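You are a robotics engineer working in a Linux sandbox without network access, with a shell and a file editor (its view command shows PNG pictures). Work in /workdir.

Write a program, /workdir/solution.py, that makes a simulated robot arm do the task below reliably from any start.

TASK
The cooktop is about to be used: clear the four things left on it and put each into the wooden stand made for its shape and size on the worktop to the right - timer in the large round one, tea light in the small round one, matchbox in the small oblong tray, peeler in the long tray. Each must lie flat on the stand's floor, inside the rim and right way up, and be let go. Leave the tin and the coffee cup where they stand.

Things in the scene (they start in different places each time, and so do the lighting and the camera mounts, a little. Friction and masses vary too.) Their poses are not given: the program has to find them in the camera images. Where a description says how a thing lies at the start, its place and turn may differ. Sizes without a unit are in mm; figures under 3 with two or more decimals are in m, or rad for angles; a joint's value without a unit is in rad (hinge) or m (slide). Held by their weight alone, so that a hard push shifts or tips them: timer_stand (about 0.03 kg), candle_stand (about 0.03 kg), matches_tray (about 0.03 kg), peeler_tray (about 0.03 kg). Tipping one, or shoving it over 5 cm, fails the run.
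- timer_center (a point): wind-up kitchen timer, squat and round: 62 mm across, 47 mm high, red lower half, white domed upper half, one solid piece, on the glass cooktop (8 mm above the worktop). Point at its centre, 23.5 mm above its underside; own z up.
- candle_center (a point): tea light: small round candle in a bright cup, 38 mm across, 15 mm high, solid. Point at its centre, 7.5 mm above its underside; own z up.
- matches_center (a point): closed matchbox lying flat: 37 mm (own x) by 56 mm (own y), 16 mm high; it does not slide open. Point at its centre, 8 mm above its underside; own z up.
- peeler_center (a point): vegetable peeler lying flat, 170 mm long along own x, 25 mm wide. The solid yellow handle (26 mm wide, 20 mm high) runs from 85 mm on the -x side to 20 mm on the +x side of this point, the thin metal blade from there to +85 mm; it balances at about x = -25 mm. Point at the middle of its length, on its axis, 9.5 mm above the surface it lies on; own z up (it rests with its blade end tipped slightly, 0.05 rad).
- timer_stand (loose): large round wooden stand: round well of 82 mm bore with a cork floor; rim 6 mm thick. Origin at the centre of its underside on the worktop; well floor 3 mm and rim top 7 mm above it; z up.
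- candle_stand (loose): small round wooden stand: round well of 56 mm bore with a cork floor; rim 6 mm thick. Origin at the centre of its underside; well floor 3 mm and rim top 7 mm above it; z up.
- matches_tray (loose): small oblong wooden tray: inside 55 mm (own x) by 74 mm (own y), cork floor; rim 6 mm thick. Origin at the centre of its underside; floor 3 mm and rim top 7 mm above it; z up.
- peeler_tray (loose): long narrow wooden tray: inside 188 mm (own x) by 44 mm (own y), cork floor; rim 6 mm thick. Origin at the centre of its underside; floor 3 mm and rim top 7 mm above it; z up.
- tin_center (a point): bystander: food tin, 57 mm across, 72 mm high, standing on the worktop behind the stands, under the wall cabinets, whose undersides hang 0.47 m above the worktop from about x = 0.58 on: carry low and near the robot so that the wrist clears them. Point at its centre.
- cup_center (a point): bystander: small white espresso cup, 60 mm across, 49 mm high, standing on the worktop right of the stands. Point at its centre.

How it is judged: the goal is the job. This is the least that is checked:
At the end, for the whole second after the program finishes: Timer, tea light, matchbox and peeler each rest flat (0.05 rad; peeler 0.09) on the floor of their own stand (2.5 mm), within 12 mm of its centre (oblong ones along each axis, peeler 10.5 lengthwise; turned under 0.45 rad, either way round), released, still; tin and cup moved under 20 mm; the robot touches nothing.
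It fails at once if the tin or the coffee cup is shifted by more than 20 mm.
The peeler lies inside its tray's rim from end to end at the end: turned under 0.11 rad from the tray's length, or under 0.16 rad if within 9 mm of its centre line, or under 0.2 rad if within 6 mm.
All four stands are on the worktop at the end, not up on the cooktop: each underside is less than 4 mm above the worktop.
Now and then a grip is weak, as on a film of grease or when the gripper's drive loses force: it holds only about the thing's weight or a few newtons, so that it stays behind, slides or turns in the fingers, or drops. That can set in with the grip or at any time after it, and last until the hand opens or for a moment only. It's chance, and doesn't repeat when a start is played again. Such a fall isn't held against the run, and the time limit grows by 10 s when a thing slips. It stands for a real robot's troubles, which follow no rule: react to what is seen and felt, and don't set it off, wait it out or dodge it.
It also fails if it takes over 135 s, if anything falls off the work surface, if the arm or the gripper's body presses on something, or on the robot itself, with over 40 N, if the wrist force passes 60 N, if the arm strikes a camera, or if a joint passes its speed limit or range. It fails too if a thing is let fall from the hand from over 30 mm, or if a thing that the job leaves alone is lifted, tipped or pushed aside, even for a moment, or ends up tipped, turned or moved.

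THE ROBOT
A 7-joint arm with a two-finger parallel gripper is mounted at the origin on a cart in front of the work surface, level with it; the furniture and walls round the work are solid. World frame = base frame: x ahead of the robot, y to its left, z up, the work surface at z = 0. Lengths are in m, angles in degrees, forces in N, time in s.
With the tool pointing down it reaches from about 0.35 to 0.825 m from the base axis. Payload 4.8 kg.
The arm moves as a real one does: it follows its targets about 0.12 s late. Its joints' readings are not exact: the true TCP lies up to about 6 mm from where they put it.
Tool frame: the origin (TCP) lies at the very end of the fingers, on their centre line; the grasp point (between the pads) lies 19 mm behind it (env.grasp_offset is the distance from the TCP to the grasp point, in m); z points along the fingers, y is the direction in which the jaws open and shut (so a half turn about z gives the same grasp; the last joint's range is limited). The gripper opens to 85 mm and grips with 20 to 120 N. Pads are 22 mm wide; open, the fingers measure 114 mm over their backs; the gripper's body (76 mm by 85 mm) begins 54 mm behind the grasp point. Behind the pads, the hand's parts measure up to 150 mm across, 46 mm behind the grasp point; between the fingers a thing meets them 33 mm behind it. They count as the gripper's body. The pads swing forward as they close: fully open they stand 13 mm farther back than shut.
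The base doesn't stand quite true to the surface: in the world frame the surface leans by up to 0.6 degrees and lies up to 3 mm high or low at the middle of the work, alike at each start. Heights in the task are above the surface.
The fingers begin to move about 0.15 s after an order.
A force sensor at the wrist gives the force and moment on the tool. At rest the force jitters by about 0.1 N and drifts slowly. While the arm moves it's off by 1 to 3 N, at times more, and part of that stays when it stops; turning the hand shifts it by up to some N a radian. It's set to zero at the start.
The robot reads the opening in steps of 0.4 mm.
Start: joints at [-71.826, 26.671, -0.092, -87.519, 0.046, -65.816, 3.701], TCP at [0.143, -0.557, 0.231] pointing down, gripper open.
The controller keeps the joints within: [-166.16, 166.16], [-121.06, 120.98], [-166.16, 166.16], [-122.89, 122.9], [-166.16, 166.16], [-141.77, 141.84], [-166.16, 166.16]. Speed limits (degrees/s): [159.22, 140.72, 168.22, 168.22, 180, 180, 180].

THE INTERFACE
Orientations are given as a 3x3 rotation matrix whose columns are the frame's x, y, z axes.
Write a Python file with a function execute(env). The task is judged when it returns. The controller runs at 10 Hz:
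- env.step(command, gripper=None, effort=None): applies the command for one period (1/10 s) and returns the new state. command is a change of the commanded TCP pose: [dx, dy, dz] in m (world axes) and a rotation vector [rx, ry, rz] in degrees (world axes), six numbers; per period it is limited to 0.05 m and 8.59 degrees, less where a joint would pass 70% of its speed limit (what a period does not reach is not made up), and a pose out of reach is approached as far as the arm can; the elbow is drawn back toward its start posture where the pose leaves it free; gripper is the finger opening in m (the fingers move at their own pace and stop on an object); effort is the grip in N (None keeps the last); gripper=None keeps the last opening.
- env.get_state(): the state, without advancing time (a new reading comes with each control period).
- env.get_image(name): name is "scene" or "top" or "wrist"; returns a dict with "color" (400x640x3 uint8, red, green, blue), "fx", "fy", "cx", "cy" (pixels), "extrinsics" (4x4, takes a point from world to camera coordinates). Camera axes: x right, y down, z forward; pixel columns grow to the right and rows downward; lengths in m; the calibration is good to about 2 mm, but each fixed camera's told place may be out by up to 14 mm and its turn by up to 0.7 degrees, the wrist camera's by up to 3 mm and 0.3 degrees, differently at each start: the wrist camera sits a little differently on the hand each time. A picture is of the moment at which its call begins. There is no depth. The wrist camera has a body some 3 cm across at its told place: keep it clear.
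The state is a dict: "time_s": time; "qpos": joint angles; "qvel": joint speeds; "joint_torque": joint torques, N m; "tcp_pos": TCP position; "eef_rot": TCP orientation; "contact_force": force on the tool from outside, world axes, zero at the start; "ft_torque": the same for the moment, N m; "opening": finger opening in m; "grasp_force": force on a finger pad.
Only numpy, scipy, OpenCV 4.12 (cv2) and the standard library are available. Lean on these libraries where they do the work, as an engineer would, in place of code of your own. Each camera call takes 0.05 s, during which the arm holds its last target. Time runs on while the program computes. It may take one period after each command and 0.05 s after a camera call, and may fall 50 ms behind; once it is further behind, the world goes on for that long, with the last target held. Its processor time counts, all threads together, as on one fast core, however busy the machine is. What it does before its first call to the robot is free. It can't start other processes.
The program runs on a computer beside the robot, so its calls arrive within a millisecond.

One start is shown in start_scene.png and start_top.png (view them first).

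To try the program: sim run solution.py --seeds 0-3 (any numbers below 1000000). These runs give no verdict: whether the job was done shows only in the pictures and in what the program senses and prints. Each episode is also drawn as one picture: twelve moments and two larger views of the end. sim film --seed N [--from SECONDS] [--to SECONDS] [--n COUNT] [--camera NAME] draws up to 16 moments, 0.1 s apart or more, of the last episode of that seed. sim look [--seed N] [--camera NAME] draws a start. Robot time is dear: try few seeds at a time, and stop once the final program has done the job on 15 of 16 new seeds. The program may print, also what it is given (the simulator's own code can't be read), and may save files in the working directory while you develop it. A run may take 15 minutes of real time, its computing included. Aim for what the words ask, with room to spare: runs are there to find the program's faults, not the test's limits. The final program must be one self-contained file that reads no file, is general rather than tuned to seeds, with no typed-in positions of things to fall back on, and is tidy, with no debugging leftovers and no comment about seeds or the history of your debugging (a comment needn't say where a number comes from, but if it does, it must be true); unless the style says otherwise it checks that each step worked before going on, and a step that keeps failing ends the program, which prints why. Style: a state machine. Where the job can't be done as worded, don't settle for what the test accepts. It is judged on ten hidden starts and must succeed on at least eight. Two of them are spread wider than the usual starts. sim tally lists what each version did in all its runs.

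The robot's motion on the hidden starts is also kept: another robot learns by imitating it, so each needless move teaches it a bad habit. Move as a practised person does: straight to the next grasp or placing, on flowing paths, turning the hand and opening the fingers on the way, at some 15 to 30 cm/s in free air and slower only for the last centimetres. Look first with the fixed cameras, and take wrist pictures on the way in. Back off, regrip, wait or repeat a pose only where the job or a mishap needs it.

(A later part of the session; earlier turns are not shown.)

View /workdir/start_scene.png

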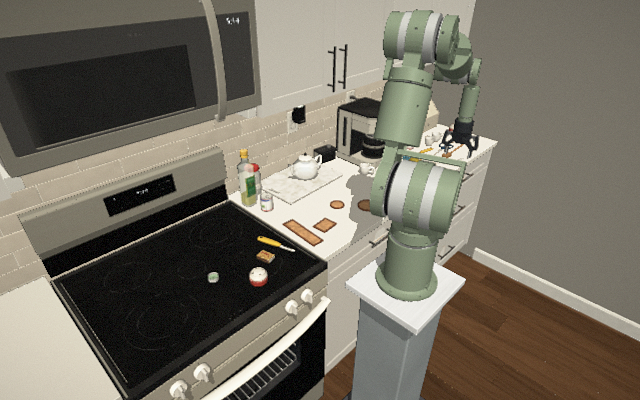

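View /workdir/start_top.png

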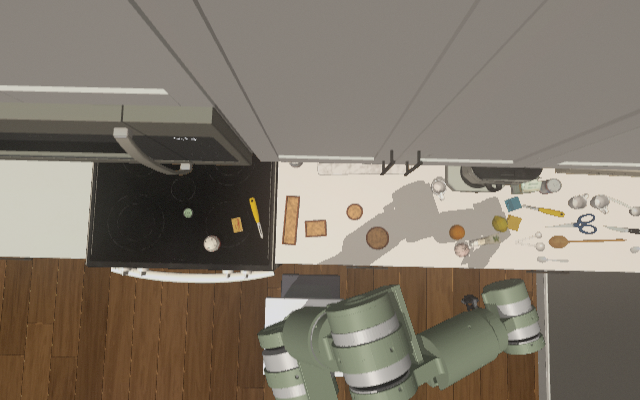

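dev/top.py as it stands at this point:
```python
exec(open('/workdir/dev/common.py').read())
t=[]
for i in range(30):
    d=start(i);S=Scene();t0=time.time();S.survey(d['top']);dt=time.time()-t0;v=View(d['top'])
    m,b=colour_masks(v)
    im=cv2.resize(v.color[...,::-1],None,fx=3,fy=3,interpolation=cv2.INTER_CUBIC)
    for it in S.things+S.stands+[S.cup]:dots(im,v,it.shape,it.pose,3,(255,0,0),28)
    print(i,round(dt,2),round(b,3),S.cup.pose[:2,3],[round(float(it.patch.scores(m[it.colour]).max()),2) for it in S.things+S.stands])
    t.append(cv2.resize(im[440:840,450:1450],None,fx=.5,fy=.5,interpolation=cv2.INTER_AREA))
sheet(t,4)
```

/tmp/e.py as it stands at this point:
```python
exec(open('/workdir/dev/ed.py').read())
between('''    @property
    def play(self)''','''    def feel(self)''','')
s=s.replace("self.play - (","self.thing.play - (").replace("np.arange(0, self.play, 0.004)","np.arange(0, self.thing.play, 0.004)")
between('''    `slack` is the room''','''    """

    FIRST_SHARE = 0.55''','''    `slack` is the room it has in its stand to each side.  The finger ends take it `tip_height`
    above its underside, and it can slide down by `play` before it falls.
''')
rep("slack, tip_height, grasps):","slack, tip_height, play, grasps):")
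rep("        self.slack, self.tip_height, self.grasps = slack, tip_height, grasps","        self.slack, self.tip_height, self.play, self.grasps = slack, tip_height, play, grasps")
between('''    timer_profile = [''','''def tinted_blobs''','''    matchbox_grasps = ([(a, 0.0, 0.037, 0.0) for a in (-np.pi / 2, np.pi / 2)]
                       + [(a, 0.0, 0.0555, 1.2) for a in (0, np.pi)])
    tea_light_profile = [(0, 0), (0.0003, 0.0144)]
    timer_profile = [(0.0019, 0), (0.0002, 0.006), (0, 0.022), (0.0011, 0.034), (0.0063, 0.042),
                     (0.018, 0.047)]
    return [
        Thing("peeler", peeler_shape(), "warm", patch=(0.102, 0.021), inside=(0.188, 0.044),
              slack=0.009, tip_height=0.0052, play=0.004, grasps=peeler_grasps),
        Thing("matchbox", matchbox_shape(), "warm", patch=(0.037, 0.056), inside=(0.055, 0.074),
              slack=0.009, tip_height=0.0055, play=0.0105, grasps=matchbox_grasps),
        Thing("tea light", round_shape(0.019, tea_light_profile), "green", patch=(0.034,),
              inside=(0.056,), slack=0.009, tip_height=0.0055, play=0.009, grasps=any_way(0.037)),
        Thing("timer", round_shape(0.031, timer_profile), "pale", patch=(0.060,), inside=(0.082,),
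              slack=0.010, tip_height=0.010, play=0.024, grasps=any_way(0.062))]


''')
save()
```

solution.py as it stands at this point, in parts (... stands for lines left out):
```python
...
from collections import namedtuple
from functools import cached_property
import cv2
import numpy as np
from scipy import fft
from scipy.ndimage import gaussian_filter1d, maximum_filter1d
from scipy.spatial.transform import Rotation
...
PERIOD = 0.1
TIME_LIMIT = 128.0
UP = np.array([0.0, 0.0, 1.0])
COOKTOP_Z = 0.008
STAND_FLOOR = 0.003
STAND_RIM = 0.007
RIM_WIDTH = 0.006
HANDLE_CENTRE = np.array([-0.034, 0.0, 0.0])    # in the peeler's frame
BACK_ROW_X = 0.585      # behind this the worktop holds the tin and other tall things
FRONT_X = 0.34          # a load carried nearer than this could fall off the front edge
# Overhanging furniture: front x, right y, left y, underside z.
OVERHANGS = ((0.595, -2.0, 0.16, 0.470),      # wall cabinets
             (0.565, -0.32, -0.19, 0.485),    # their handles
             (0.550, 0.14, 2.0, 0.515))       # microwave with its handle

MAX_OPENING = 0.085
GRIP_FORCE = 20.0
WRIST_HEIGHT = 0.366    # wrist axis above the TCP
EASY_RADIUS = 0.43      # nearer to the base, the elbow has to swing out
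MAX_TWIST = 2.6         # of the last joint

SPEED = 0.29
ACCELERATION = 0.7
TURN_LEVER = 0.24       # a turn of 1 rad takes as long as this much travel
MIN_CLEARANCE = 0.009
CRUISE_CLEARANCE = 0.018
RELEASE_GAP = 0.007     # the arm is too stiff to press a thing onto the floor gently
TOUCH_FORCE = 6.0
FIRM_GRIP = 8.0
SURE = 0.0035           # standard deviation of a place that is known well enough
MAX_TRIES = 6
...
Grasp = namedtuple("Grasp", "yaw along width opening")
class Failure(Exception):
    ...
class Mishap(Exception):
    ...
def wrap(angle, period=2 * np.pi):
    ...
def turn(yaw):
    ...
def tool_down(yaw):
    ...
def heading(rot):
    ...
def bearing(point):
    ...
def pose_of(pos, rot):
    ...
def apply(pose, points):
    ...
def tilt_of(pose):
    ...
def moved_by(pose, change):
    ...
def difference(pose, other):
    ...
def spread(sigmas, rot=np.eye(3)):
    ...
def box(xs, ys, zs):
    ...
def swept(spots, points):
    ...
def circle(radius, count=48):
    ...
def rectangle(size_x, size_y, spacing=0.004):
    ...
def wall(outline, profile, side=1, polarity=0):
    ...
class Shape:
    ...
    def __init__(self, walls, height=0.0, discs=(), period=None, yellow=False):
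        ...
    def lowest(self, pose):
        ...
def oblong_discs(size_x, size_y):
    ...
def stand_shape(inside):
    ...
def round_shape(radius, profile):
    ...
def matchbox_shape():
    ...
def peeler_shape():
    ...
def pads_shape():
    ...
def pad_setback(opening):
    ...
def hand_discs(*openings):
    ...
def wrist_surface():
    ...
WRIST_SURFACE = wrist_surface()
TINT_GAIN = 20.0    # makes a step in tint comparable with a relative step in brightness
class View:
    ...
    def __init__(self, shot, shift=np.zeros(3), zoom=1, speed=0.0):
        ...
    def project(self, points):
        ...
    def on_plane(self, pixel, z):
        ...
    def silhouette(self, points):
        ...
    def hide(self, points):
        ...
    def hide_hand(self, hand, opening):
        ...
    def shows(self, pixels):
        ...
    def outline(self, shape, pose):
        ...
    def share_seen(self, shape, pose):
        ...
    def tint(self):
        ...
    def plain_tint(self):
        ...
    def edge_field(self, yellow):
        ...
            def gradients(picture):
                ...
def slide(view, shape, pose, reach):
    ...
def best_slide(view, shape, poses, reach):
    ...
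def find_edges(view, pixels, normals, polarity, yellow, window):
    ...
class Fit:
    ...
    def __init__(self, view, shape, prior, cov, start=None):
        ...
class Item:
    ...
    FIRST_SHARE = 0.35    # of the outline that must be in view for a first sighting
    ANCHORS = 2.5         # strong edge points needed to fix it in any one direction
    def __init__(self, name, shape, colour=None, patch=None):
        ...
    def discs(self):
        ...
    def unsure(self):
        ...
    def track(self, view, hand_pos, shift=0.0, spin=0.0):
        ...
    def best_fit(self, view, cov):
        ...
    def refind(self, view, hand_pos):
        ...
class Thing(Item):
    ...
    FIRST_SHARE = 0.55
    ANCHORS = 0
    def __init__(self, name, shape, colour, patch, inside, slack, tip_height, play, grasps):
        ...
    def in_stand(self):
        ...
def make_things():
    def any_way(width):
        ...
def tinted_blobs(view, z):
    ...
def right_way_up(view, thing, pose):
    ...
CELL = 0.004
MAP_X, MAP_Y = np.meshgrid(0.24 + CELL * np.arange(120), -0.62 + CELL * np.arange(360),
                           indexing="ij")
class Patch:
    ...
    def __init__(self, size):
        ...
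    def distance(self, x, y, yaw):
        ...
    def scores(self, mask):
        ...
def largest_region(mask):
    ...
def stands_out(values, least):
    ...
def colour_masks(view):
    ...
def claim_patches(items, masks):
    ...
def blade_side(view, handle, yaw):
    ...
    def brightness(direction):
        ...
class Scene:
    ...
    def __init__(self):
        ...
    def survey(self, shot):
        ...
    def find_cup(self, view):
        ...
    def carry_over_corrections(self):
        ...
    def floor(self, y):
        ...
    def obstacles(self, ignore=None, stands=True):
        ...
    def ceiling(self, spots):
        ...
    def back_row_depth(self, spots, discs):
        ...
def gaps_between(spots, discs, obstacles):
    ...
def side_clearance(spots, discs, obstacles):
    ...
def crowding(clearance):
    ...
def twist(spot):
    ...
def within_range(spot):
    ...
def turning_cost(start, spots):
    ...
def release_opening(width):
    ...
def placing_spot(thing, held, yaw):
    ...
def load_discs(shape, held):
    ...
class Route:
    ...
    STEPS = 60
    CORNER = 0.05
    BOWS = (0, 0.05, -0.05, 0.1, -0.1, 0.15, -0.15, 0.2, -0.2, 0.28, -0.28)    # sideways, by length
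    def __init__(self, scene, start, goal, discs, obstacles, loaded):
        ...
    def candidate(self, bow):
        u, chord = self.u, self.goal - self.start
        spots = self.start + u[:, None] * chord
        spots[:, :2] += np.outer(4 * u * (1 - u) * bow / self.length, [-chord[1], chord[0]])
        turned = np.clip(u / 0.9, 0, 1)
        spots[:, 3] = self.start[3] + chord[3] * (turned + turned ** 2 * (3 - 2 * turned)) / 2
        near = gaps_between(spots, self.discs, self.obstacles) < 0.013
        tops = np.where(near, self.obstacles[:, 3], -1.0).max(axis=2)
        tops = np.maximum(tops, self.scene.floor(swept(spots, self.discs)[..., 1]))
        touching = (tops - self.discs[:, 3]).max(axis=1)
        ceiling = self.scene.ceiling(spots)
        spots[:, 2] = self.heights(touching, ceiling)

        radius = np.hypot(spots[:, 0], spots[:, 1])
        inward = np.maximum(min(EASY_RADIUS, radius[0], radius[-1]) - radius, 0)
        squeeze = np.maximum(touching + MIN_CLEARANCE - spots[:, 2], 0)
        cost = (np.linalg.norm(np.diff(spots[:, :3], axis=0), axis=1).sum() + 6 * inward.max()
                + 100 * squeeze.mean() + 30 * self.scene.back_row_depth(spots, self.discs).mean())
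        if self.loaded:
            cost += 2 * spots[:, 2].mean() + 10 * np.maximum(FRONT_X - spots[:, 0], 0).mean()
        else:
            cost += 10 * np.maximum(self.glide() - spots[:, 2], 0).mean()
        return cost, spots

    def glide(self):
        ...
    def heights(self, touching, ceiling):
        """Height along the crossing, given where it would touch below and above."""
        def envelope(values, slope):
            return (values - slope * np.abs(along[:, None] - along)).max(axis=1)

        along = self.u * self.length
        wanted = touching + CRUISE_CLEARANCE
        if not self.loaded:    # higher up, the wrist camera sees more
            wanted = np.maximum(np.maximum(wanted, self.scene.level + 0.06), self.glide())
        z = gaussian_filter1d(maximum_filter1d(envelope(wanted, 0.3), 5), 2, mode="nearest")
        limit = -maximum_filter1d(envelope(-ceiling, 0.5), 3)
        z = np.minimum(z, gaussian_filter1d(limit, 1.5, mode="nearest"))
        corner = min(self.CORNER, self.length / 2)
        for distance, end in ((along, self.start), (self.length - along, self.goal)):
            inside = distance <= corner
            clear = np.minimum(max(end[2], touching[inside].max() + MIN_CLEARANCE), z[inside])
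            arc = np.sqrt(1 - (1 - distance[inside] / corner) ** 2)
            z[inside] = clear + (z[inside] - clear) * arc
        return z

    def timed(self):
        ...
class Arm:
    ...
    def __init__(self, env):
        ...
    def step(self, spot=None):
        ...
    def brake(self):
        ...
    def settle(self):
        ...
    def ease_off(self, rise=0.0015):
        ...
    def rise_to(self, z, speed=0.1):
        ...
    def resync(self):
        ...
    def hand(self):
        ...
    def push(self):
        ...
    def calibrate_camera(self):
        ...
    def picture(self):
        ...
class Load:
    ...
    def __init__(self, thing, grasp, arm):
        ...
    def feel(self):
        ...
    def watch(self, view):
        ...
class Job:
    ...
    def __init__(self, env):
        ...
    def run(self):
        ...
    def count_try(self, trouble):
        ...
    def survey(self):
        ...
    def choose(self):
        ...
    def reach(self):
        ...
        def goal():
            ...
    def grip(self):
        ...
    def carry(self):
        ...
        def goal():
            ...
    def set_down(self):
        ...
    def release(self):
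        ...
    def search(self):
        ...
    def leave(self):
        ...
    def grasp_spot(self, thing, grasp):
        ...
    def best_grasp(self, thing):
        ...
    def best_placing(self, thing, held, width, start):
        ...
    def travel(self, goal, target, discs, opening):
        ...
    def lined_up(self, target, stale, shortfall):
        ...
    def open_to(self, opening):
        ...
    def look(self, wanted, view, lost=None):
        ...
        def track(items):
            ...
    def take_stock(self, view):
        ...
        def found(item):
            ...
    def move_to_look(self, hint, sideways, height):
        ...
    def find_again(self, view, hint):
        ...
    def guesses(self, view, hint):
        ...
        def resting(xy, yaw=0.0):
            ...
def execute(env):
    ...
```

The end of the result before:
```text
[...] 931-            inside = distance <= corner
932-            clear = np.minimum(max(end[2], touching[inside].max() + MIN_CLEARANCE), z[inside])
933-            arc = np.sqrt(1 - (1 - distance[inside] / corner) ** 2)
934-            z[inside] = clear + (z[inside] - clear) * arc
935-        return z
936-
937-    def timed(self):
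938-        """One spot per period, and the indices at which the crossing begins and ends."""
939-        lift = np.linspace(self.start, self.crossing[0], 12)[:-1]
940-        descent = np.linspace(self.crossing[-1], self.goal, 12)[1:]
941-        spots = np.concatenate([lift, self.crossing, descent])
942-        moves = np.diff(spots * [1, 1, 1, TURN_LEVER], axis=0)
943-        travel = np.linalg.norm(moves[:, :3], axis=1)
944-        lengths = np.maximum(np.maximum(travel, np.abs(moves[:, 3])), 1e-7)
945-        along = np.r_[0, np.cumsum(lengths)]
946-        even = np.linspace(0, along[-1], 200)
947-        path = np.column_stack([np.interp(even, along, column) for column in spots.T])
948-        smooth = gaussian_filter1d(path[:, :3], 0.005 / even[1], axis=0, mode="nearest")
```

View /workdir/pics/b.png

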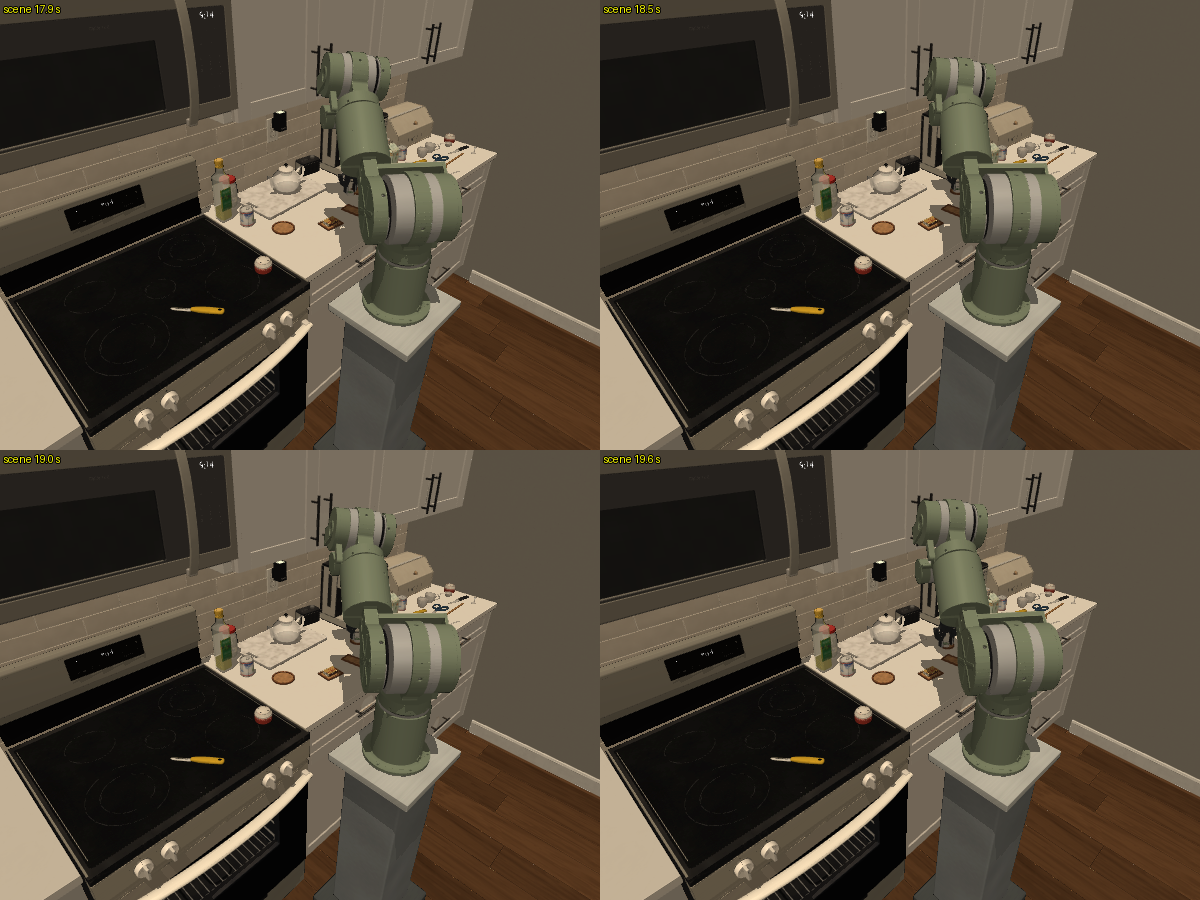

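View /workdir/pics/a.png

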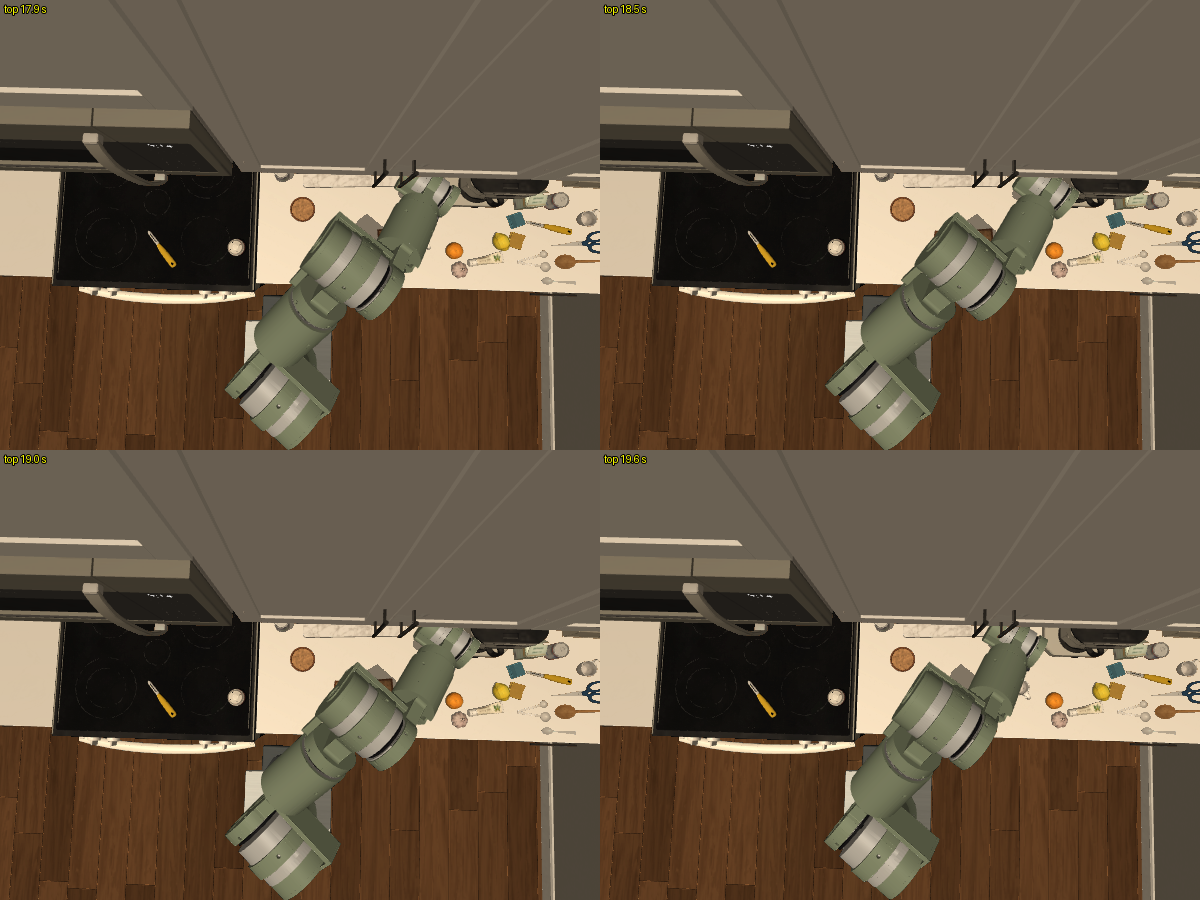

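```bash
cd /workdir && python3 - <<'EOF'
exec(open('/workdir/dev/common.py').read())
for i in range(12):
    d=start(i);sh=d['top'] if isinstance(d,dict) and 'top' in d else None
    if sh is None:print(type(d),list(d)[:5]);break
    sc=Scene();sc.survey(sh);print(i,sc.cup.pose[:2,3])
EOF
cat > dev/ceil.py <<'EOF'

def execute(env):
    j=Job(env);j.survey();arm,sc=j.arm,j.scene;print('cup',sc.cup.pose[:2,3],'level',sc.level)
    arm.opening=0.0
    def go(p,v=0.12):
        a=arm.spot.copy();b=np.r_[p,-0.5];n=int(max(np.linalg.norm(b[:3]-a[:3])/v,abs(b[3]-a[3]))*10*1.5)+3
        for u in (1-np.cos(np.linspace(0,np.pi,n+1)[1:]))/2:arm.step(a+u*(b-a))
    go([0.42,-0.40,0.09],0.25);go([0.47,-0.40,0.02])
    for x,y in PTS:
        go([0.5,y,0.016]);go([x,y,0.014],0.06)
        for _ in range(3):arm.step()
        T=[];hit=False
        while arm.spot[2]<0.062:
            arm.step(arm.spot+[0,0,0.0007,0]);T.append(np.r_[arm.state['tcp_pos'][2]*1000,arm.spot[2]*1000,arm.state['joint_torque'][:5]])
            if len(T)>12 and np.abs(T[-1][2:]-np.median(T[-12:-3],axis=0)[2:]).max()>5:hit=True;break
        print(x,y,'model %.0f'%(1000*sc.ceiling(arm.spot[None])[0]),'hit',hit);print(np.round(T[-8:] if hit else T[::12],1))
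        go([x-0.004,y,0.014],0.06);go([0.5,y,0.016])
PTS=[(0.557,-0.41),(0.57,-0.33),(0.585,-0.24)]
EOF
```

```text
0 [ 0.5863 -0.4955]
1 [ 0.5298 -0.4579]
2 [ 0.599 -0.478]
3 [ 0.6027 -0.5212]
4 [ 0.5233 -0.5211]
5 [ 0.5938 -0.514 ]
6 [ 0.5854 -0.531 ]
7 [ 0.5616 -0.5073]
8 [ 0.5548 -0.5739]
9 [ 0.5588 -0.5029]
10 [ 0.5627 -0.4516]
11 [ 0.559  -0.5301]
```

```bash
cd /workdir && cat solution.py dev/ceil.py > dev/probe4.py && sim run dev/probe4.py --seeds 8
```

```text
seed 8: ran (23.97 s, 0.07 s of it while the program computed)
  peaks (forces smoothed over 0.04 s; joint_speed as a share of its limit): {'wrist_N': 0.72, 'joint_speed': 0.11}
  printed:
    cup [ 0.55125089 -0.57386147] level -0.005308455013653736
    0.557 -0.41 model -3 hit True
    [[  15.8   18.2   20.4 -130.9  -19.6   46.1    6.7]
     [  15.9   18.9   20.4 -148.3  -19.6   46.1    6.5]
     [  16.7   19.6   20.5 -150.1  -19.5   46.5    6.5]
     [  18.5   20.3   20.5 -142.2  -19.5   46.3    6.6]
     [  20.5   21.    20.4 -134.7  -19.5   46.     6.6]
     [  22.    21.7   20.4 -132.8  -19.5   46.     6.6]
     [  22.7   22.4   20.4 -135.8  -19.5   46.2    6.6]
     [  23.1   23.1   20.4 -139.7  -19.5   46.4    6.5]]
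    0.57 -0.33 model -3 hit True
    [[  15.    18.2   10.  -147.6    6.9   47.4   -8.6]
     [  16.6   18.9    7.9 -141.     6.9   48.6   -8.6]
     [  18.5   19.6    5.7 -131.9    7.1   49.5   -8.6]
     [  20.5   20.3    3.2 -128.1    7.1   43.8   -8.6]
     [  21.6   21.     0.6 -129.8    7.1   43.4   -8.6]
     [  22.    21.7   -2.2 -134.1    7.1   42.7   -8.6]
     [  22.4   22.4   -5.2 -137.     7.    42.1   -8.6]
     [  22.9   23.1   -8.4 -137.2    7.    41.8   -8.6]]
    0.585 -0.24 model 10 hit True
    [[  15.5   18.2  -14.4 -142.8    6.5   39.5   -8.6]
     [  17.3   18.9  -20.4 -133.4    6.6   39.4   -8.6]
     [  19.3   19.6  -26.8 -125.7    6.7   39.3   -8.6]
     [  20.6   20.3  -23.2 -124.3    6.4   39.3   -8.6]
     [  21.3   21.   -21.2 -127.9    6.8   39.3   -8.6]
     [  21.7   21.7  -21.1 -132.1    6.8   39.4   -8.6]
     [  22.1   22.4  -21.5 -133.9    6.7   39.7   -8.6]
     [  22.7   23.1  -21.8 -133.1    6.7   40.1   -8.6]]
seed 8 drawn, picture: /workdir/pics/film_114_8.png
1 run
```

```bash
cd /workdir && python3 - <<'EOF'
t=open('dev/ceil.py').read()
t=t.replace("if len(T)>12 and np.abs(T[-1][2:]-np.median(T[-12:-3],axis=0)[2:]).max()>5:","if len(T)>14 and (np.median(T[8:],axis=0)[3]-T[-1][3]>9 or T[-1][1]-T[-1][0]>2.2):")
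open('dev/ceil.py','w').write(t)
EOF
cat solution.py dev/ceil.py > dev/probe4.py && sim run dev/probe4.py --seeds 8
```

```text
seed 8: ran (33.86 s, 0.06 s of it while the program computed)
  peaks (forces smoothed over 0.04 s; joint_speed as a share of its limit): {'wrist_N': 0.72, 'joint_speed': 0.11}
  printed:
    cup [ 0.55124939 -0.57386477] level -0.00530793985568394
    0.557 -0.41 model -3 hit True
    [[  46.1   46.2   20.4 -138.2  -19.5   47.     6.5]
     [  46.8   46.9   20.4 -138.1  -19.5   47.1    6.5]
     [  47.5   47.6   20.4 -138.1  -19.5   47.1    6.5]
     [  48.2   48.3   20.4 -138.   -19.5   47.1    6.5]
     [  48.9   49.    20.4 -138.   -19.5   47.1    6.5]
     [  49.6   49.7   20.4 -138.   -19.5   47.1    6.5]
     [  50.1   50.4   20.5 -141.1  -19.6   48.5    6.6]
     [  50.3   51.1   20.5 -149.   -19.7   50.2    6.6]]
    0.57 -0.33 model -3 hit True
    [[  27.8   28.   -22.1 -134.9    7.    43.8   -8.6]
     [  28.5   28.7  -22.1 -134.6    7.1   44.8   -8.6]
     [  29.2   29.4  -22.1 -134.3    7.1   46.1   -8.6]
     [  29.8   30.1  -22.1 -134.2    7.1   47.6   -8.6]
     [  30.5   30.8  -22.  -134.5    7.2   49.3   -8.6]
     [  31.1   31.5  -21.5 -135.4    7.4   51.4   -8.6]
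     [  31.8   32.2  -20.1 -139.3    8.1   48.5   -8.5]
     [  32.3   32.9  -18.7 -143.9    9.    50.1   -8.5]]
    0.585 -0.24 model 10 hit True
    [[  40.    39.9  -21.9 -129.8    6.9   43.4   -8.6]
     [  40.7   40.6  -21.9 -129.8    6.9   43.4   -8.6]
     [  41.3   41.3  -21.9 -129.9    7.    43.6   -8.6]
     [  41.9   42.   -21.9 -129.9    7.    44.2   -8.6]
     [  42.6   42.7  -21.9 -129.8    6.9   45.    -8.6]
     [  43.1   43.4  -21.7 -131.7    7.    46.2   -8.6]
     [  43.5   44.1  -21.4 -137.5    6.9   47.9   -8.5]
     [  43.8   44.8  -21.1 -144.3    6.8   49.9   -8.4]]
seed 8 drawn, picture: /workdir/pics/film_115_8.png
1 run
```

```bash
cd /workdir && cat > /tmp/c2.py <<'EOF'
exec(open('/workdir/dev/common.py').read())
sc=Scene();P=np.array([[.557,-.41,0,0],[.57,-.33,0,0],[.585,-.24,0,0]]);print('true 55 33.6 47')
def surf(slope,rad,left):
    points = [(0.05 * np.sin(a), l, 0.05 * np.cos(a)) for a in np.linspace(0, np.pi / 2, 8) for l in (-0.015, 0.04, 0.1, 0.15)]
    back, top = np.array([-np.cos(slope), 0.0, np.sin(slope)]), np.array([np.sin(slope), 0.0, np.cos(slope)])
    points += [d * back + min(rad, 0.04 + 0.2 * d) * (np.cos(a) * top + [0, np.sin(a), 0]) + [0, left, 0] for d in np.arange(0.02, 0.25, 0.004) for a in np.linspace(-1.4,1.4,15)]
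    return np.array(points) + WRIST_HEIGHT * UP
O=OVERHANGS
for nm,W in(('cur',WRIST_SURFACE),('fine',surf(.665,.056,.064)),('s.55',surf(.55,.056,.064))):
  WRIST_SURFACE=W
  for o in [O[0],(0.61,)+O[0][1:],(0.62,)+O[0][1:],O[1],(0.58,)+O[1][1:],(0.59,)+O[1][1:],(0.58,-.30,-.19,.485),(0.58,-.30,-.19,.5)]:
    OVERHANGS=(o,);print(nm,o,(sc.ceiling(P)*1000+5).round())
EOF
python3 /tmp/c2.py; cat dev/cab.py | head -40
```

```text
true 55 33.6 47
cur (0.595, -2.0, 0.16, 0.47) [32. 21. 21.]
cur (0.61, -2.0, 0.16, 0.47) [54. 43. 43.]
cur (0.62, -2.0, 0.16, 0.47) [54. 54. 54.]
cur (0.565, -0.32, -0.19, 0.485) [ 8.  8. 47.]
cur (0.58, -0.32, -0.19, 0.485) [26. 25. 58.]
cur (0.59, -0.32, -0.19, 0.485) [36. 36. 69.]
cur (0.58, -0.3, -0.19, 0.485) [69. 25. 58.]
cur (0.58, -0.3, -0.19, 0.5) [84. 40. 73.]
fine (0.595, -2.0, 0.16, 0.47) [24. 18. 14.]
fine (0.61, -2.0, 0.16, 0.47) [48. 41. 35.]
fine (0.62, -2.0, 0.16, 0.47) [54. 54. 48.]
fine (0.565, -0.32, -0.19, 0.485) [ 6.  4. 31.]
fine (0.58, -0.32, -0.19, 0.485) [21. 19. 35.]
fine (0.59, -0.32, -0.19, 0.485) [31. 29. 47.]
fine (0.58, -0.3, -0.19, 0.485) [24. 19. 35.]
fine (0.58, -0.3, -0.19, 0.5) [39. 34. 50.]
s.55 (0.595, -2.0, 0.16, 0.47) [36. 32. 29.]
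s.55 (0.61, -2.0, 0.16, 0.47) [54. 51. 45.]
s.55 (0.62, -2.0, 0.16, 0.47) [54. 54. 54.]
s.55 (0.565, -0.32, -0.19, 0.485) [21. 20. 43.]
s.55 (0.58, -0.32, -0.19, 0.485) [33. 31. 50.]
s.55 (0.59, -0.32, -0.19, 0.485) [46. 41. 58.]
s.55 (0.58, -0.3, -0.19, 0.485) [38. 31. 50.]
s.55 (0.58, -0.3, -0.19, 0.5) [53. 46. 65.]
exec(open('/workdir/dev/common.py').read())
# average top and scene pictures over all starts, warped onto test planes
def warp(name,f):
    acc=0
    for i in range(30):
        v=View(start(i)[name]);acc=acc+cv2.remap(v.color,v.project(f).astype(np.float32),None,cv2.INTER_LINEAR).astype(float)
    return (acc/30).astype(np.uint8)[...,::-1]
xs=np.arange(.70,.48,-.001);ys=np.arange(.55,-.55,-.001);x,y=np.meshgrid(xs,ys,indexing='ij')
o=[]
for z in (.47,.5):
  for n in('top','scene'):
    im=np.clip(warp(n,np.dstack([x,y,x*0+z])).astype(float)*1.4,0,255).astype(np.uint8)
    for xx in (.56,.58,.60,.62):
        r=int((.7-xx)*1000);im[r,::12]=(0,0,255);im[r,1::12]=(0,0,255);cv2.putText(im,'%.2f'%xx,(0,r),0,.4,(0,255,255))
    for yy in np.arange(-.5,.5,.1):cv2.putText(im,'|%.1f'%yy,(int((.55-yy)*1000),215),0,.4,(0,255,255))
    o.append(im)
cv2.imwrite('pics/a.png',cv2.resize(np.vstack(o),None,fx=1.6,fy=1.6))
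# wrist overlay
L,I=pickle.load(open('/workdir/data/p2.pkl','rb'));t=[]
for k,sh in((18,(0,0,0)),(32,(0,0,0)),(19,0),(33,0)):
    c=I[k];v=View(c);s=c['state'];h=heading(s['eef_rot'])+np.radians(s['qpos'][6]);R=turn(h);W=s['tcp_pos']+[0,0,.3656]
    tim=np.array([.4772,.2959,.045]);obs={'top':(229.5,212.8),'scene':(265,246.5)}[c['name']];off=obs-v.project(tim)
    im=cv2.resize(c['color'][...,::-1],None,fx=5,fy=5,interpolation=cv2.INTER_CUBIC)
    for l in(-.025,.064,.15):
        for a in np.arange(0,6.28,.15):
            p=(v.project(W+R@[.05*np.cos(a),l,.05*np.sin(a)])+off)*5+2;cv2.circle(im,tuple(p.astype(int).tolist()),2,(0,0,255),-1)
    sl=np.radians(90+s['qpos'][5])
    for d in np.arange(0,.2,.01):
        p=(v.project(W+R@[-d,.064,.05/np.cos(sl)+d*np.tan(sl)])+off)*5+2;cv2.circle(im,tuple(p.astype(int).tolist()),2,(255,255,0),-1)
    u=(v.project(W+R@[-.04,.06,0])+off)*5;t.append(cv2.getRectSubPix(im,(600,600),tuple(u.tolist())))
sheet(t,2,'pics/b.png')
```

```bash
cd /workdir && cat > /tmp/e.py <<'EOF'
exec(open('/workdir/dev/ed.py').read())
rep('''# microwave with its handle
''','''# microwave with its handle
LEAST_HEADROOM = 0.026  # these figures are cautious: over the stands there is always this much
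''')
rep('''        limit = -maximum_filter1d(envelope(-ceiling, 0.5), 3)
''','''        ceiling = np.maximum(ceiling, self.scene.level + LEAST_HEADROOM)
        limit = -maximum_filter1d(envelope(-ceiling, 0.5), 3)
''')
rep('''        squeeze = np.maximum(touching + MIN_CLEARANCE - spots[:, 2], 0)
''','''        squeeze = (np.maximum(touching + MIN_CLEARANCE - spots[:, 2], 0)
                   + np.maximum(spots[:, 2] - ceiling, 0))
''')
save()
EOF
python3 /tmp/e.py; cat > dev/plan.py <<'EOF'
exec(open('/workdir/dev/common.py').read())
import sys
rng=np.random.default_rng(1);bad=0;N=0
class A:pass
def check(r,tag,info):
    sp=r.crossing;near=gaps_between(sp,r.discs,r.obstacles)<0.003
    tops=np.maximum(np.where(near,r.obstacles[:,3],-1.).max(axis=2),0);t=(tops-r.discs[:,3]).max(axis=1)
    c=(sp[:,2]-t);e=sp[:,2]-r.scene.ceiling(sp);b=r.scene.back_row_depth(sp,r.discs)
    if c.min()<.005 or e.max()>.022 or b.max()>.02:print(info,tag,'clear %.0f at'%(c.min()*1e3),sp[c.argmin()].round(2),'over %.0f at'%(e.max()*1e3),sp[e.argmax(),:2].round(3),'back %.0f'%(b.max()*1e3),'start',r.start[:2].round(2),'goal',r.goal[:2].round(2));return 1
    return 0
for rep_ in range(4):
  for i in range(30):
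    j=Job.__new__(Job);j.scene=sc=Scene();sc.survey(start(i)['top']);j.arm=A();j.arm.spot=np.array([.143,-.557,.231,-1.32]);j.arm.opening=.085
    if rep_:
        for grp,c in((sc.stands,np.array([.465,-.2])),(sc.things,np.array([.47,.33]))):
            d=rng.uniform(-.012,.02,2)
            for it in grp:it.pose[:2,3]=c+(it.pose[:2,3]-c)*[1.15,1.05]+d*[1,.3]
    N+=1;f=0
    while j.choose()!=j.leave:
        th,g=j.thing,j.grasp;goal=within_range(j.grasp_spot(th,g))
        f|=check(Route(sc,j.arm.spot,goal,hand_discs(g.opening,j.arm.opening),sc.obstacles(),False),'reach '+th.name,(rep_,i))
        held=np.linalg.inv(pose_of(goal[:3],tool_down(goal[3])))@th.pose;yaw=j.best_placing(th,held,g.width,goal)[1]
        p=placing_spot(th,held,yaw)+[0,0,RELEASE_GAP,0]
        f|=check(Route(sc,goal,p,np.r_[hand_discs(g.width),load_discs(th.shape,held)],sc.obstacles(th),True),'carry '+th.name,(rep_,i))
        th.pose=pose_of(p[:3]-[0,0,RELEASE_GAP],tool_down(p[3]))@held;th.done=True;j.arm.spot=p;j.arm.opening=release_opening(g.width)
    bad+=f
print(bad,N)
EOF
python3 dev/plan.py
```

```text
(0, 0) reach peeler clear 9 at [ 0.55 -0.39  0.02 -1.36] over 13 at [ 0.55  -0.383] back 23 start [ 0.55 -0.39] goal [0.36 0.41]
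(0, 5) reach tea light clear 23 at [0.6  0.17 0.04 0.17] over 0 at [0.582 0.137] back 33 start [ 0.14 -0.56] goal [0.6  0.18]
(0, 14) reach timer clear -0 at [0.6  0.2  0.05 1.4 ] over 0 at [0.595 0.203] back 14 start [ 0.48 -0.13] goal [0.6 0.2]
(0, 14) carry timer clear 9 at [ 0.44 -0.44  0.02  0.35] over -25 at [0.594 0.202] back 21 start [0.6 0.2] goal [ 0.44 -0.44]
(0, 18) reach peeler clear 9 at [ 0.55 -0.27  0.02 -1.36] over 0 at [ 0.528 -0.19 ] back 23 start [ 0.55 -0.27] goal [0.37 0.32]
(0, 20) reach tea light clear 18 at [0.61 0.21 0.03 0.  ] over 0 at [0.585 0.148] back 20 start [ 0.14 -0.56] goal [0.61 0.22]
(0, 20) reach timer clear 9 at [0.47 0.36 0.06 1.05] over -0 at [ 0.521 -0.163] back 23 start [ 0.54 -0.21] goal [0.47 0.36]
(1, 0) carry matchbox clear 9 at [ 0.57 -0.4   0.02 -1.36] over 28 at [ 0.568 -0.394] back 32 start [0.45 0.49] goal [ 0.57 -0.4 ]
(1, 0) reach timer clear 9 at [ 0.46  0.33  0.06 -0.17] over 31 at [ 0.568 -0.394] back 55 start [ 0.57 -0.4 ] goal [0.46 0.33]
(1, 1) carry peeler clear -3 at [ 0.59  0.32  0.06 -0.38] over 0 at [0.615 0.351] back 0 start [0.62 0.35] goal [ 0.51 -0.02]
(1, 5) reach tea light clear 13 at [0.62 0.17 0.03 0.17] over -1 at [0.615 0.169] back 45 start [ 0.14 -0.56] goal [0.62 0.18]
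(1, 5) carry tea light clear 9 at [ 0.4  -0.42  0.02 -0.87] over -4 at [0.615 0.173] back 27 start [0.62 0.18] goal [ 0.4  -0.42]
(1, 10) reach timer clear -11 at [0.61 0.22 0.04 0.35] over 0 at [0.607 0.221] back 19 start [ 0.51 -0.29] goal [0.61 0.22]
(1, 14) reach timer clear -24 at [0.63 0.2  0.03 1.4 ] over 4 at [0.628 0.198] back 18 start [ 0.5  -0.12] goal [0.63 0.2 ]
(1, 14) carry timer clear 9 at [ 0.46 -0.45  0.02  0.35] over 2 at [0.627 0.195] back 37 start [0.63 0.2 ] goal [ 0.46 -0.45]
(1, 15) carry matchbox clear 9 at [ 0.56 -0.21  0.02 -1.15] over -20 at [ 0.536 -0.155] back 23 start [0.51 0.5 ] goal [ 0.56 -0.21]
(1, 15) reach timer clear 9 at [ 0.5   0.3   0.06 -0.35] over -1 at [ 0.519 -0.166] back 44 start [ 0.56 -0.21] goal [0.5 0.3]
(1, 16) carry tea light clear 9 at [ 0.6  -0.16  0.02 -0.  ] over 15 at [ 0.602 -0.159] back 37 start [0.46 0.39] goal [ 0.6  -0.16]
(1, 16) reach timer clear 9 at [0.4  0.33 0.06 0.7 ] over 21 at [ 0.602 -0.158] back 34 start [ 0.6  -0.16] goal [0.4  0.33]
(1, 18) reach tea light clear 24 at [0.6  0.2  0.04 0.35] over 1 at [0.581 0.163] back 35 start [ 0.14 -0.56] goal [0.6  0.21]
(1, 18) carry matchbox clear 9 at [ 0.58 -0.27  0.02 -1.36] over 11 at [ 0.578 -0.266] back 44 start [0.44 0.19] goal [ 0.58 -0.27]
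(1, 18) reach peeler clear 9 at [ 0.58 -0.27  0.02 -1.36] over 14 at [ 0.58  -0.267] back 52 start [ 0.58 -0.27] goal [0.36 0.31]
(1, 20) carry tea light clear 16 at [ 0.57 -0.39  0.03 -1.4 ] over 33 at [ 0.57  -0.386] back 37 start [0.65 0.21] goal [ 0.57 -0.39]
(1, 20) reach matchbox clear 18 at [0.35 0.36 0.04 0.73] over 31 at [ 0.572 -0.382] back 48 start [ 0.57 -0.39] goal [0.35 0.36]
(1, 20) carry matchbox clear 9 at [ 0.56 -0.21  0.02  1.05] over -5 at [ 0.54  -0.144] back 24 start [0.35 0.36] goal [ 0.56 -0.21]
(1, 20) reach timer clear 9 at [0.48 0.36 0.06 1.05] over 0 at [ 0.532 -0.165] back 44 start [ 0.56 -0.21] goal [0.48 0.36]
(1, 21) carry matchbox clear 9 at [ 0.58  0.    0.02 -1.99] over -14 at [0.609 0.255] back 45 start [0.62 0.26] goal [0.58 0.  ]
(1, 21) reach timer clear 9 at [ 0.45  0.35  0.06 -1.4 ] over -11 at [0.567 0.009] back 66 start [0.58 0.  ] goal [0.45 0.35]
(1, 26) reach peeler clear 9 at [0.55 0.03 0.02 1.26] over -40 at [0.548 0.029] back 21 start [0.55 0.03] goal [0.39 0.3 ]
(1, 27) reach timer clear 9 at [0.34 0.42 0.06 0.87] over 13 at [ 0.545 -0.417] back 24 start [ 0.55 -0.43] goal [0.34 0.42]
(1, 27) carry timer clear 9 at [0.58 0.05 0.02 0.  ] over -29 at [0.574 0.051] back 26 start [0.34 0.42] goal [0.58 0.05]
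(2, 0) carry matchbox clear 9 at [ 0.57 -0.4   0.02 -1.36] over 29 at [ 0.569 -0.392] back 35 start [0.47 0.48] goal [ 0.57 -0.4 ]
(2, 0) reach timer clear 9 at [ 0.48  0.33  0.06 -0.17] over 31 at [ 0.569 -0.393] back 58 start [ 0.57 -0.4 ] goal [0.48 0.33]
(2, 5) reach tea light clear 15 at [0.61 0.17 0.03 0.17] over -0 at [0.575 0.113] back 43 start [ 0.14 -0.56] goal [0.61 0.17]
(2, 5) carry tea light clear 9 at [ 0.38 -0.42  0.02 -0.87] over -9 at [0.614 0.174] back 26 start [0.61 0.17] goal [ 0.38 -0.42]
(2, 7) carry peeler clear 2 at [0.6  0.42 0.06 1.25] over 2 at [ 0.541 -0.376] back 21 start [0.6  0.42] goal [ 0.54 -0.39]
(2, 7) reach timer clear 4 at [ 0.54 -0.38  0.03 -0.1 ] over 5 at [ 0.541 -0.378] back 0 start [ 0.54 -0.39] goal [0.56 0.28]
(2, 10) reach timer clear -11 at [0.61 0.23 0.04 0.35] over 0 at [0.608 0.225] back 22 start [ 0.5  -0.29] goal [0.61 0.23]
(2, 14) reach timer clear -24 at [0.63 0.2  0.03 1.4 ] over 4 at [0.628 0.195] back 14 start [ 0.48 -0.12] goal [0.63 0.2 ]
(2, 14) carry timer clear 9 at [ 0.43 -0.46  0.02  0.35] over 2 at [0.627 0.191] back 36 start [0.63 0.2 ] goal [ 0.43 -0.46]
(2, 15) carry matchbox clear 9 at [ 0.58 -0.21  0.02 -1.15] over -9 at [ 0.577 -0.208] back 38 start [0.49 0.5 ] goal [ 0.58 -0.21]
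(2, 15) reach timer clear 9 at [ 0.49  0.3   0.06 -0.35] over -1 at [ 0.532 -0.164] back 59 start [ 0.58 -0.21] goal [0.49 0.3 ]
(2, 16) reach peeler clear 13 at [ 0.6   0.14  0.04 -0.  ] over -0 at [0.575 0.101] back 38 start [ 0.14 -0.56] goal [0.61 0.15]
(2, 18) reach tea light clear 31 at [0.58 0.22 0.03 0.35] over 2 at [0.564 0.167] back 21 start [ 0.14 -0.56] goal [0.58 0.22]
(2, 18) carry matchbox clear 9 at [ 0.56 -0.27  0.02 -1.36] over 3 at [ 0.56 -0.26] back 27 start [0.42 0.2 ] goal [ 0.56 -0.27]
(2, 18) reach peeler clear 9 at [ 0.56 -0.27  0.02 -1.36] over 5 at [ 0.562 -0.261] back 35 start [ 0.56 -0.27] goal [0.34 0.32]
(2, 20) carry tea light clear 16 at [ 0.57 -0.38  0.03 -1.22] over 33 at [ 0.569 -0.387] back 33 start [0.65 0.22] goal [ 0.57 -0.39]
(2, 20) reach matchbox clear 18 at [0.35 0.36 0.04 0.73] over 33 at [ 0.571 -0.389] back 43 start [ 0.57 -0.39] goal [0.35 0.36]
(2, 20) carry matchbox clear 9 at [ 0.56 -0.21  0.02  1.05] over -5 at [ 0.538 -0.142] back 21 start [0.35 0.36] goal [ 0.56 -0.21]
(2, 20) reach timer clear 9 at [0.49 0.37 0.06 1.05] over -1 at [ 0.524 -0.156] back 41 start [ 0.56 -0.21] goal [0.49 0.37]
(2, 21) carry matchbox clear 9 at [ 0.59  0.01  0.02 -1.99] over -16 at [0.609 0.262] back 46 start [0.61 0.26] goal [0.59 0.01]
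(2, 21) reach timer clear 9 at [ 0.44  0.35  0.06 -1.4 ] over -13 at [0.562 0.017] back 67 start [0.59 0.01] goal [0.44 0.35]
(3, 0) reach peeler clear 9 at [ 0.56 -0.4   0.02 -1.36] over 22 at [ 0.557 -0.401] back 27 start [ 0.56 -0.4 ] goal [0.33 0.41]
(3, 5) reach tea light clear 13 at [0.61 0.17 0.03 0.17] over -1 at [0.563 0.089] back 46 start [ 0.14 -0.56] goal [0.62 0.17]
(3, 5) carry tea light clear 9 at [ 0.39 -0.41  0.02 -0.87] over -6 at [0.615 0.17 ] back 28 start [0.62 0.17] goal [ 0.39 -0.41]
(3, 7) carry peeler clear 9 at [ 0.55 -0.38  0.02 -0.1 ] over 10 at [ 0.55  -0.381] back 28 start [0.58 0.42] goal [ 0.55 -0.38]
(3, 7) reach timer clear 4 at [ 0.55 -0.38  0.03 -0.1 ] over 14 at [ 0.551 -0.382] back 0 start [ 0.55 -0.38] goal [0.53 0.28]
(3, 10) reach timer clear -11 at [0.61 0.23 0.04 0.35] over 0 at [0.608 0.224] back 19 start [ 0.5 -0.3] goal [0.61 0.23]
(3, 12) reach timer clear 9 at [0.41 0.33 0.06 1.22] over -3 at [ 0.52 -0.13] back 29 start [ 0.55 -0.17] goal [0.41 0.33]
(3, 14) reach timer clear -9 at [0.6  0.2  0.04 1.4 ] over 0 at [0.605 0.196] back 12 start [ 0.49 -0.12] goal [0.6 0.2]
(3, 14) carry timer clear 9 at [ 0.44 -0.45  0.02  0.35] over -17 at [0.605 0.195] back 29 start [0.6 0.2] goal [ 0.44 -0.45]
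(3, 15) carry matchbox clear 9 at [ 0.56 -0.21  0.02 -1.15] over -20 at [ 0.536 -0.15 ] back 23 start [0.51 0.49] goal [ 0.56 -0.21]
(3, 15) reach timer clear 9 at [ 0.5   0.3   0.06 -0.35] over -1 at [ 0.532 -0.175] back 44 start [ 0.56 -0.21] goal [0.5 0.3]
(3, 16) reach peeler clear 13 at [ 0.6   0.14  0.04 -0.  ] over -0 at [0.574 0.103] back 37 start [ 0.14 -0.56] goal [0.61 0.15]
(3, 16) carry tea light clear 16 at [ 0.59 -0.16  0.03 -0.  ] over 0 at [ 0.589 -0.155] back 24 start [0.49 0.39] goal [ 0.59 -0.16]
(3, 16) reach timer clear 9 at [0.42 0.33 0.06 0.7 ] over 0 at [ 0.589 -0.155] back 21 start [ 0.59 -0.16] goal [0.42 0.33]
(3, 18) reach tea light clear 31 at [0.59 0.21 0.05 0.35] over 2 at [0.572 0.16 ] back 30 start [ 0.14 -0.56] goal [0.59 0.22]
(3, 18) carry matchbox clear 9 at [ 0.57 -0.27  0.02 -1.36] over 11 at [ 0.569 -0.268] back 36 start [0.43 0.2 ] goal [ 0.57 -0.27]
(3, 18) reach peeler clear 9 at [ 0.57 -0.27  0.02 -1.36] over 14 at [ 0.57  -0.266] back 44 start [ 0.57 -0.27] goal [0.36 0.32]
(3, 20) reach tea light clear 6 at [0.65 0.21 0.03 0.  ] over 22 at [0.652 0.211] back 0 start [ 0.46 -0.09] goal [0.65 0.21]
(3, 20) carry tea light clear 16 at [ 0.56 -0.39  0.03 -1.22] over 23 at [ 0.559 -0.391] back 21 start [0.65 0.21] goal [ 0.56 -0.39]
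(3, 20) reach matchbox clear 18 at [0.36 0.36 0.04 0.73] over 20 at [ 0.559 -0.389] back 32 start [ 0.56 -0.39] goal [0.36 0.36]
(3, 20) reach timer clear 9 at [0.49 0.36 0.06 1.05] over -0 at [ 0.519 -0.166] back 30 start [ 0.55 -0.21] goal [0.49 0.36]
(3, 21) carry matchbox clear 9 at [ 0.57  0.    0.02 -1.99] over -16 at [0.61  0.259] back 30 start [0.61 0.26] goal [0.57 0.  ]
(3, 21) reach timer clear 9 at [ 0.44  0.35  0.06 -1.4 ] over -17 at [0.557 0.008] back 52 start [0.57 0.  ] goal [0.44 0.35]
(3, 28) reach peeler clear 9 at [ 0.56 -0.14  0.02 -0.84] over -1 at [ 0.539 -0.103] back 21 start [ 0.56 -0.14] goal [0.36 0.45]
39 120
```

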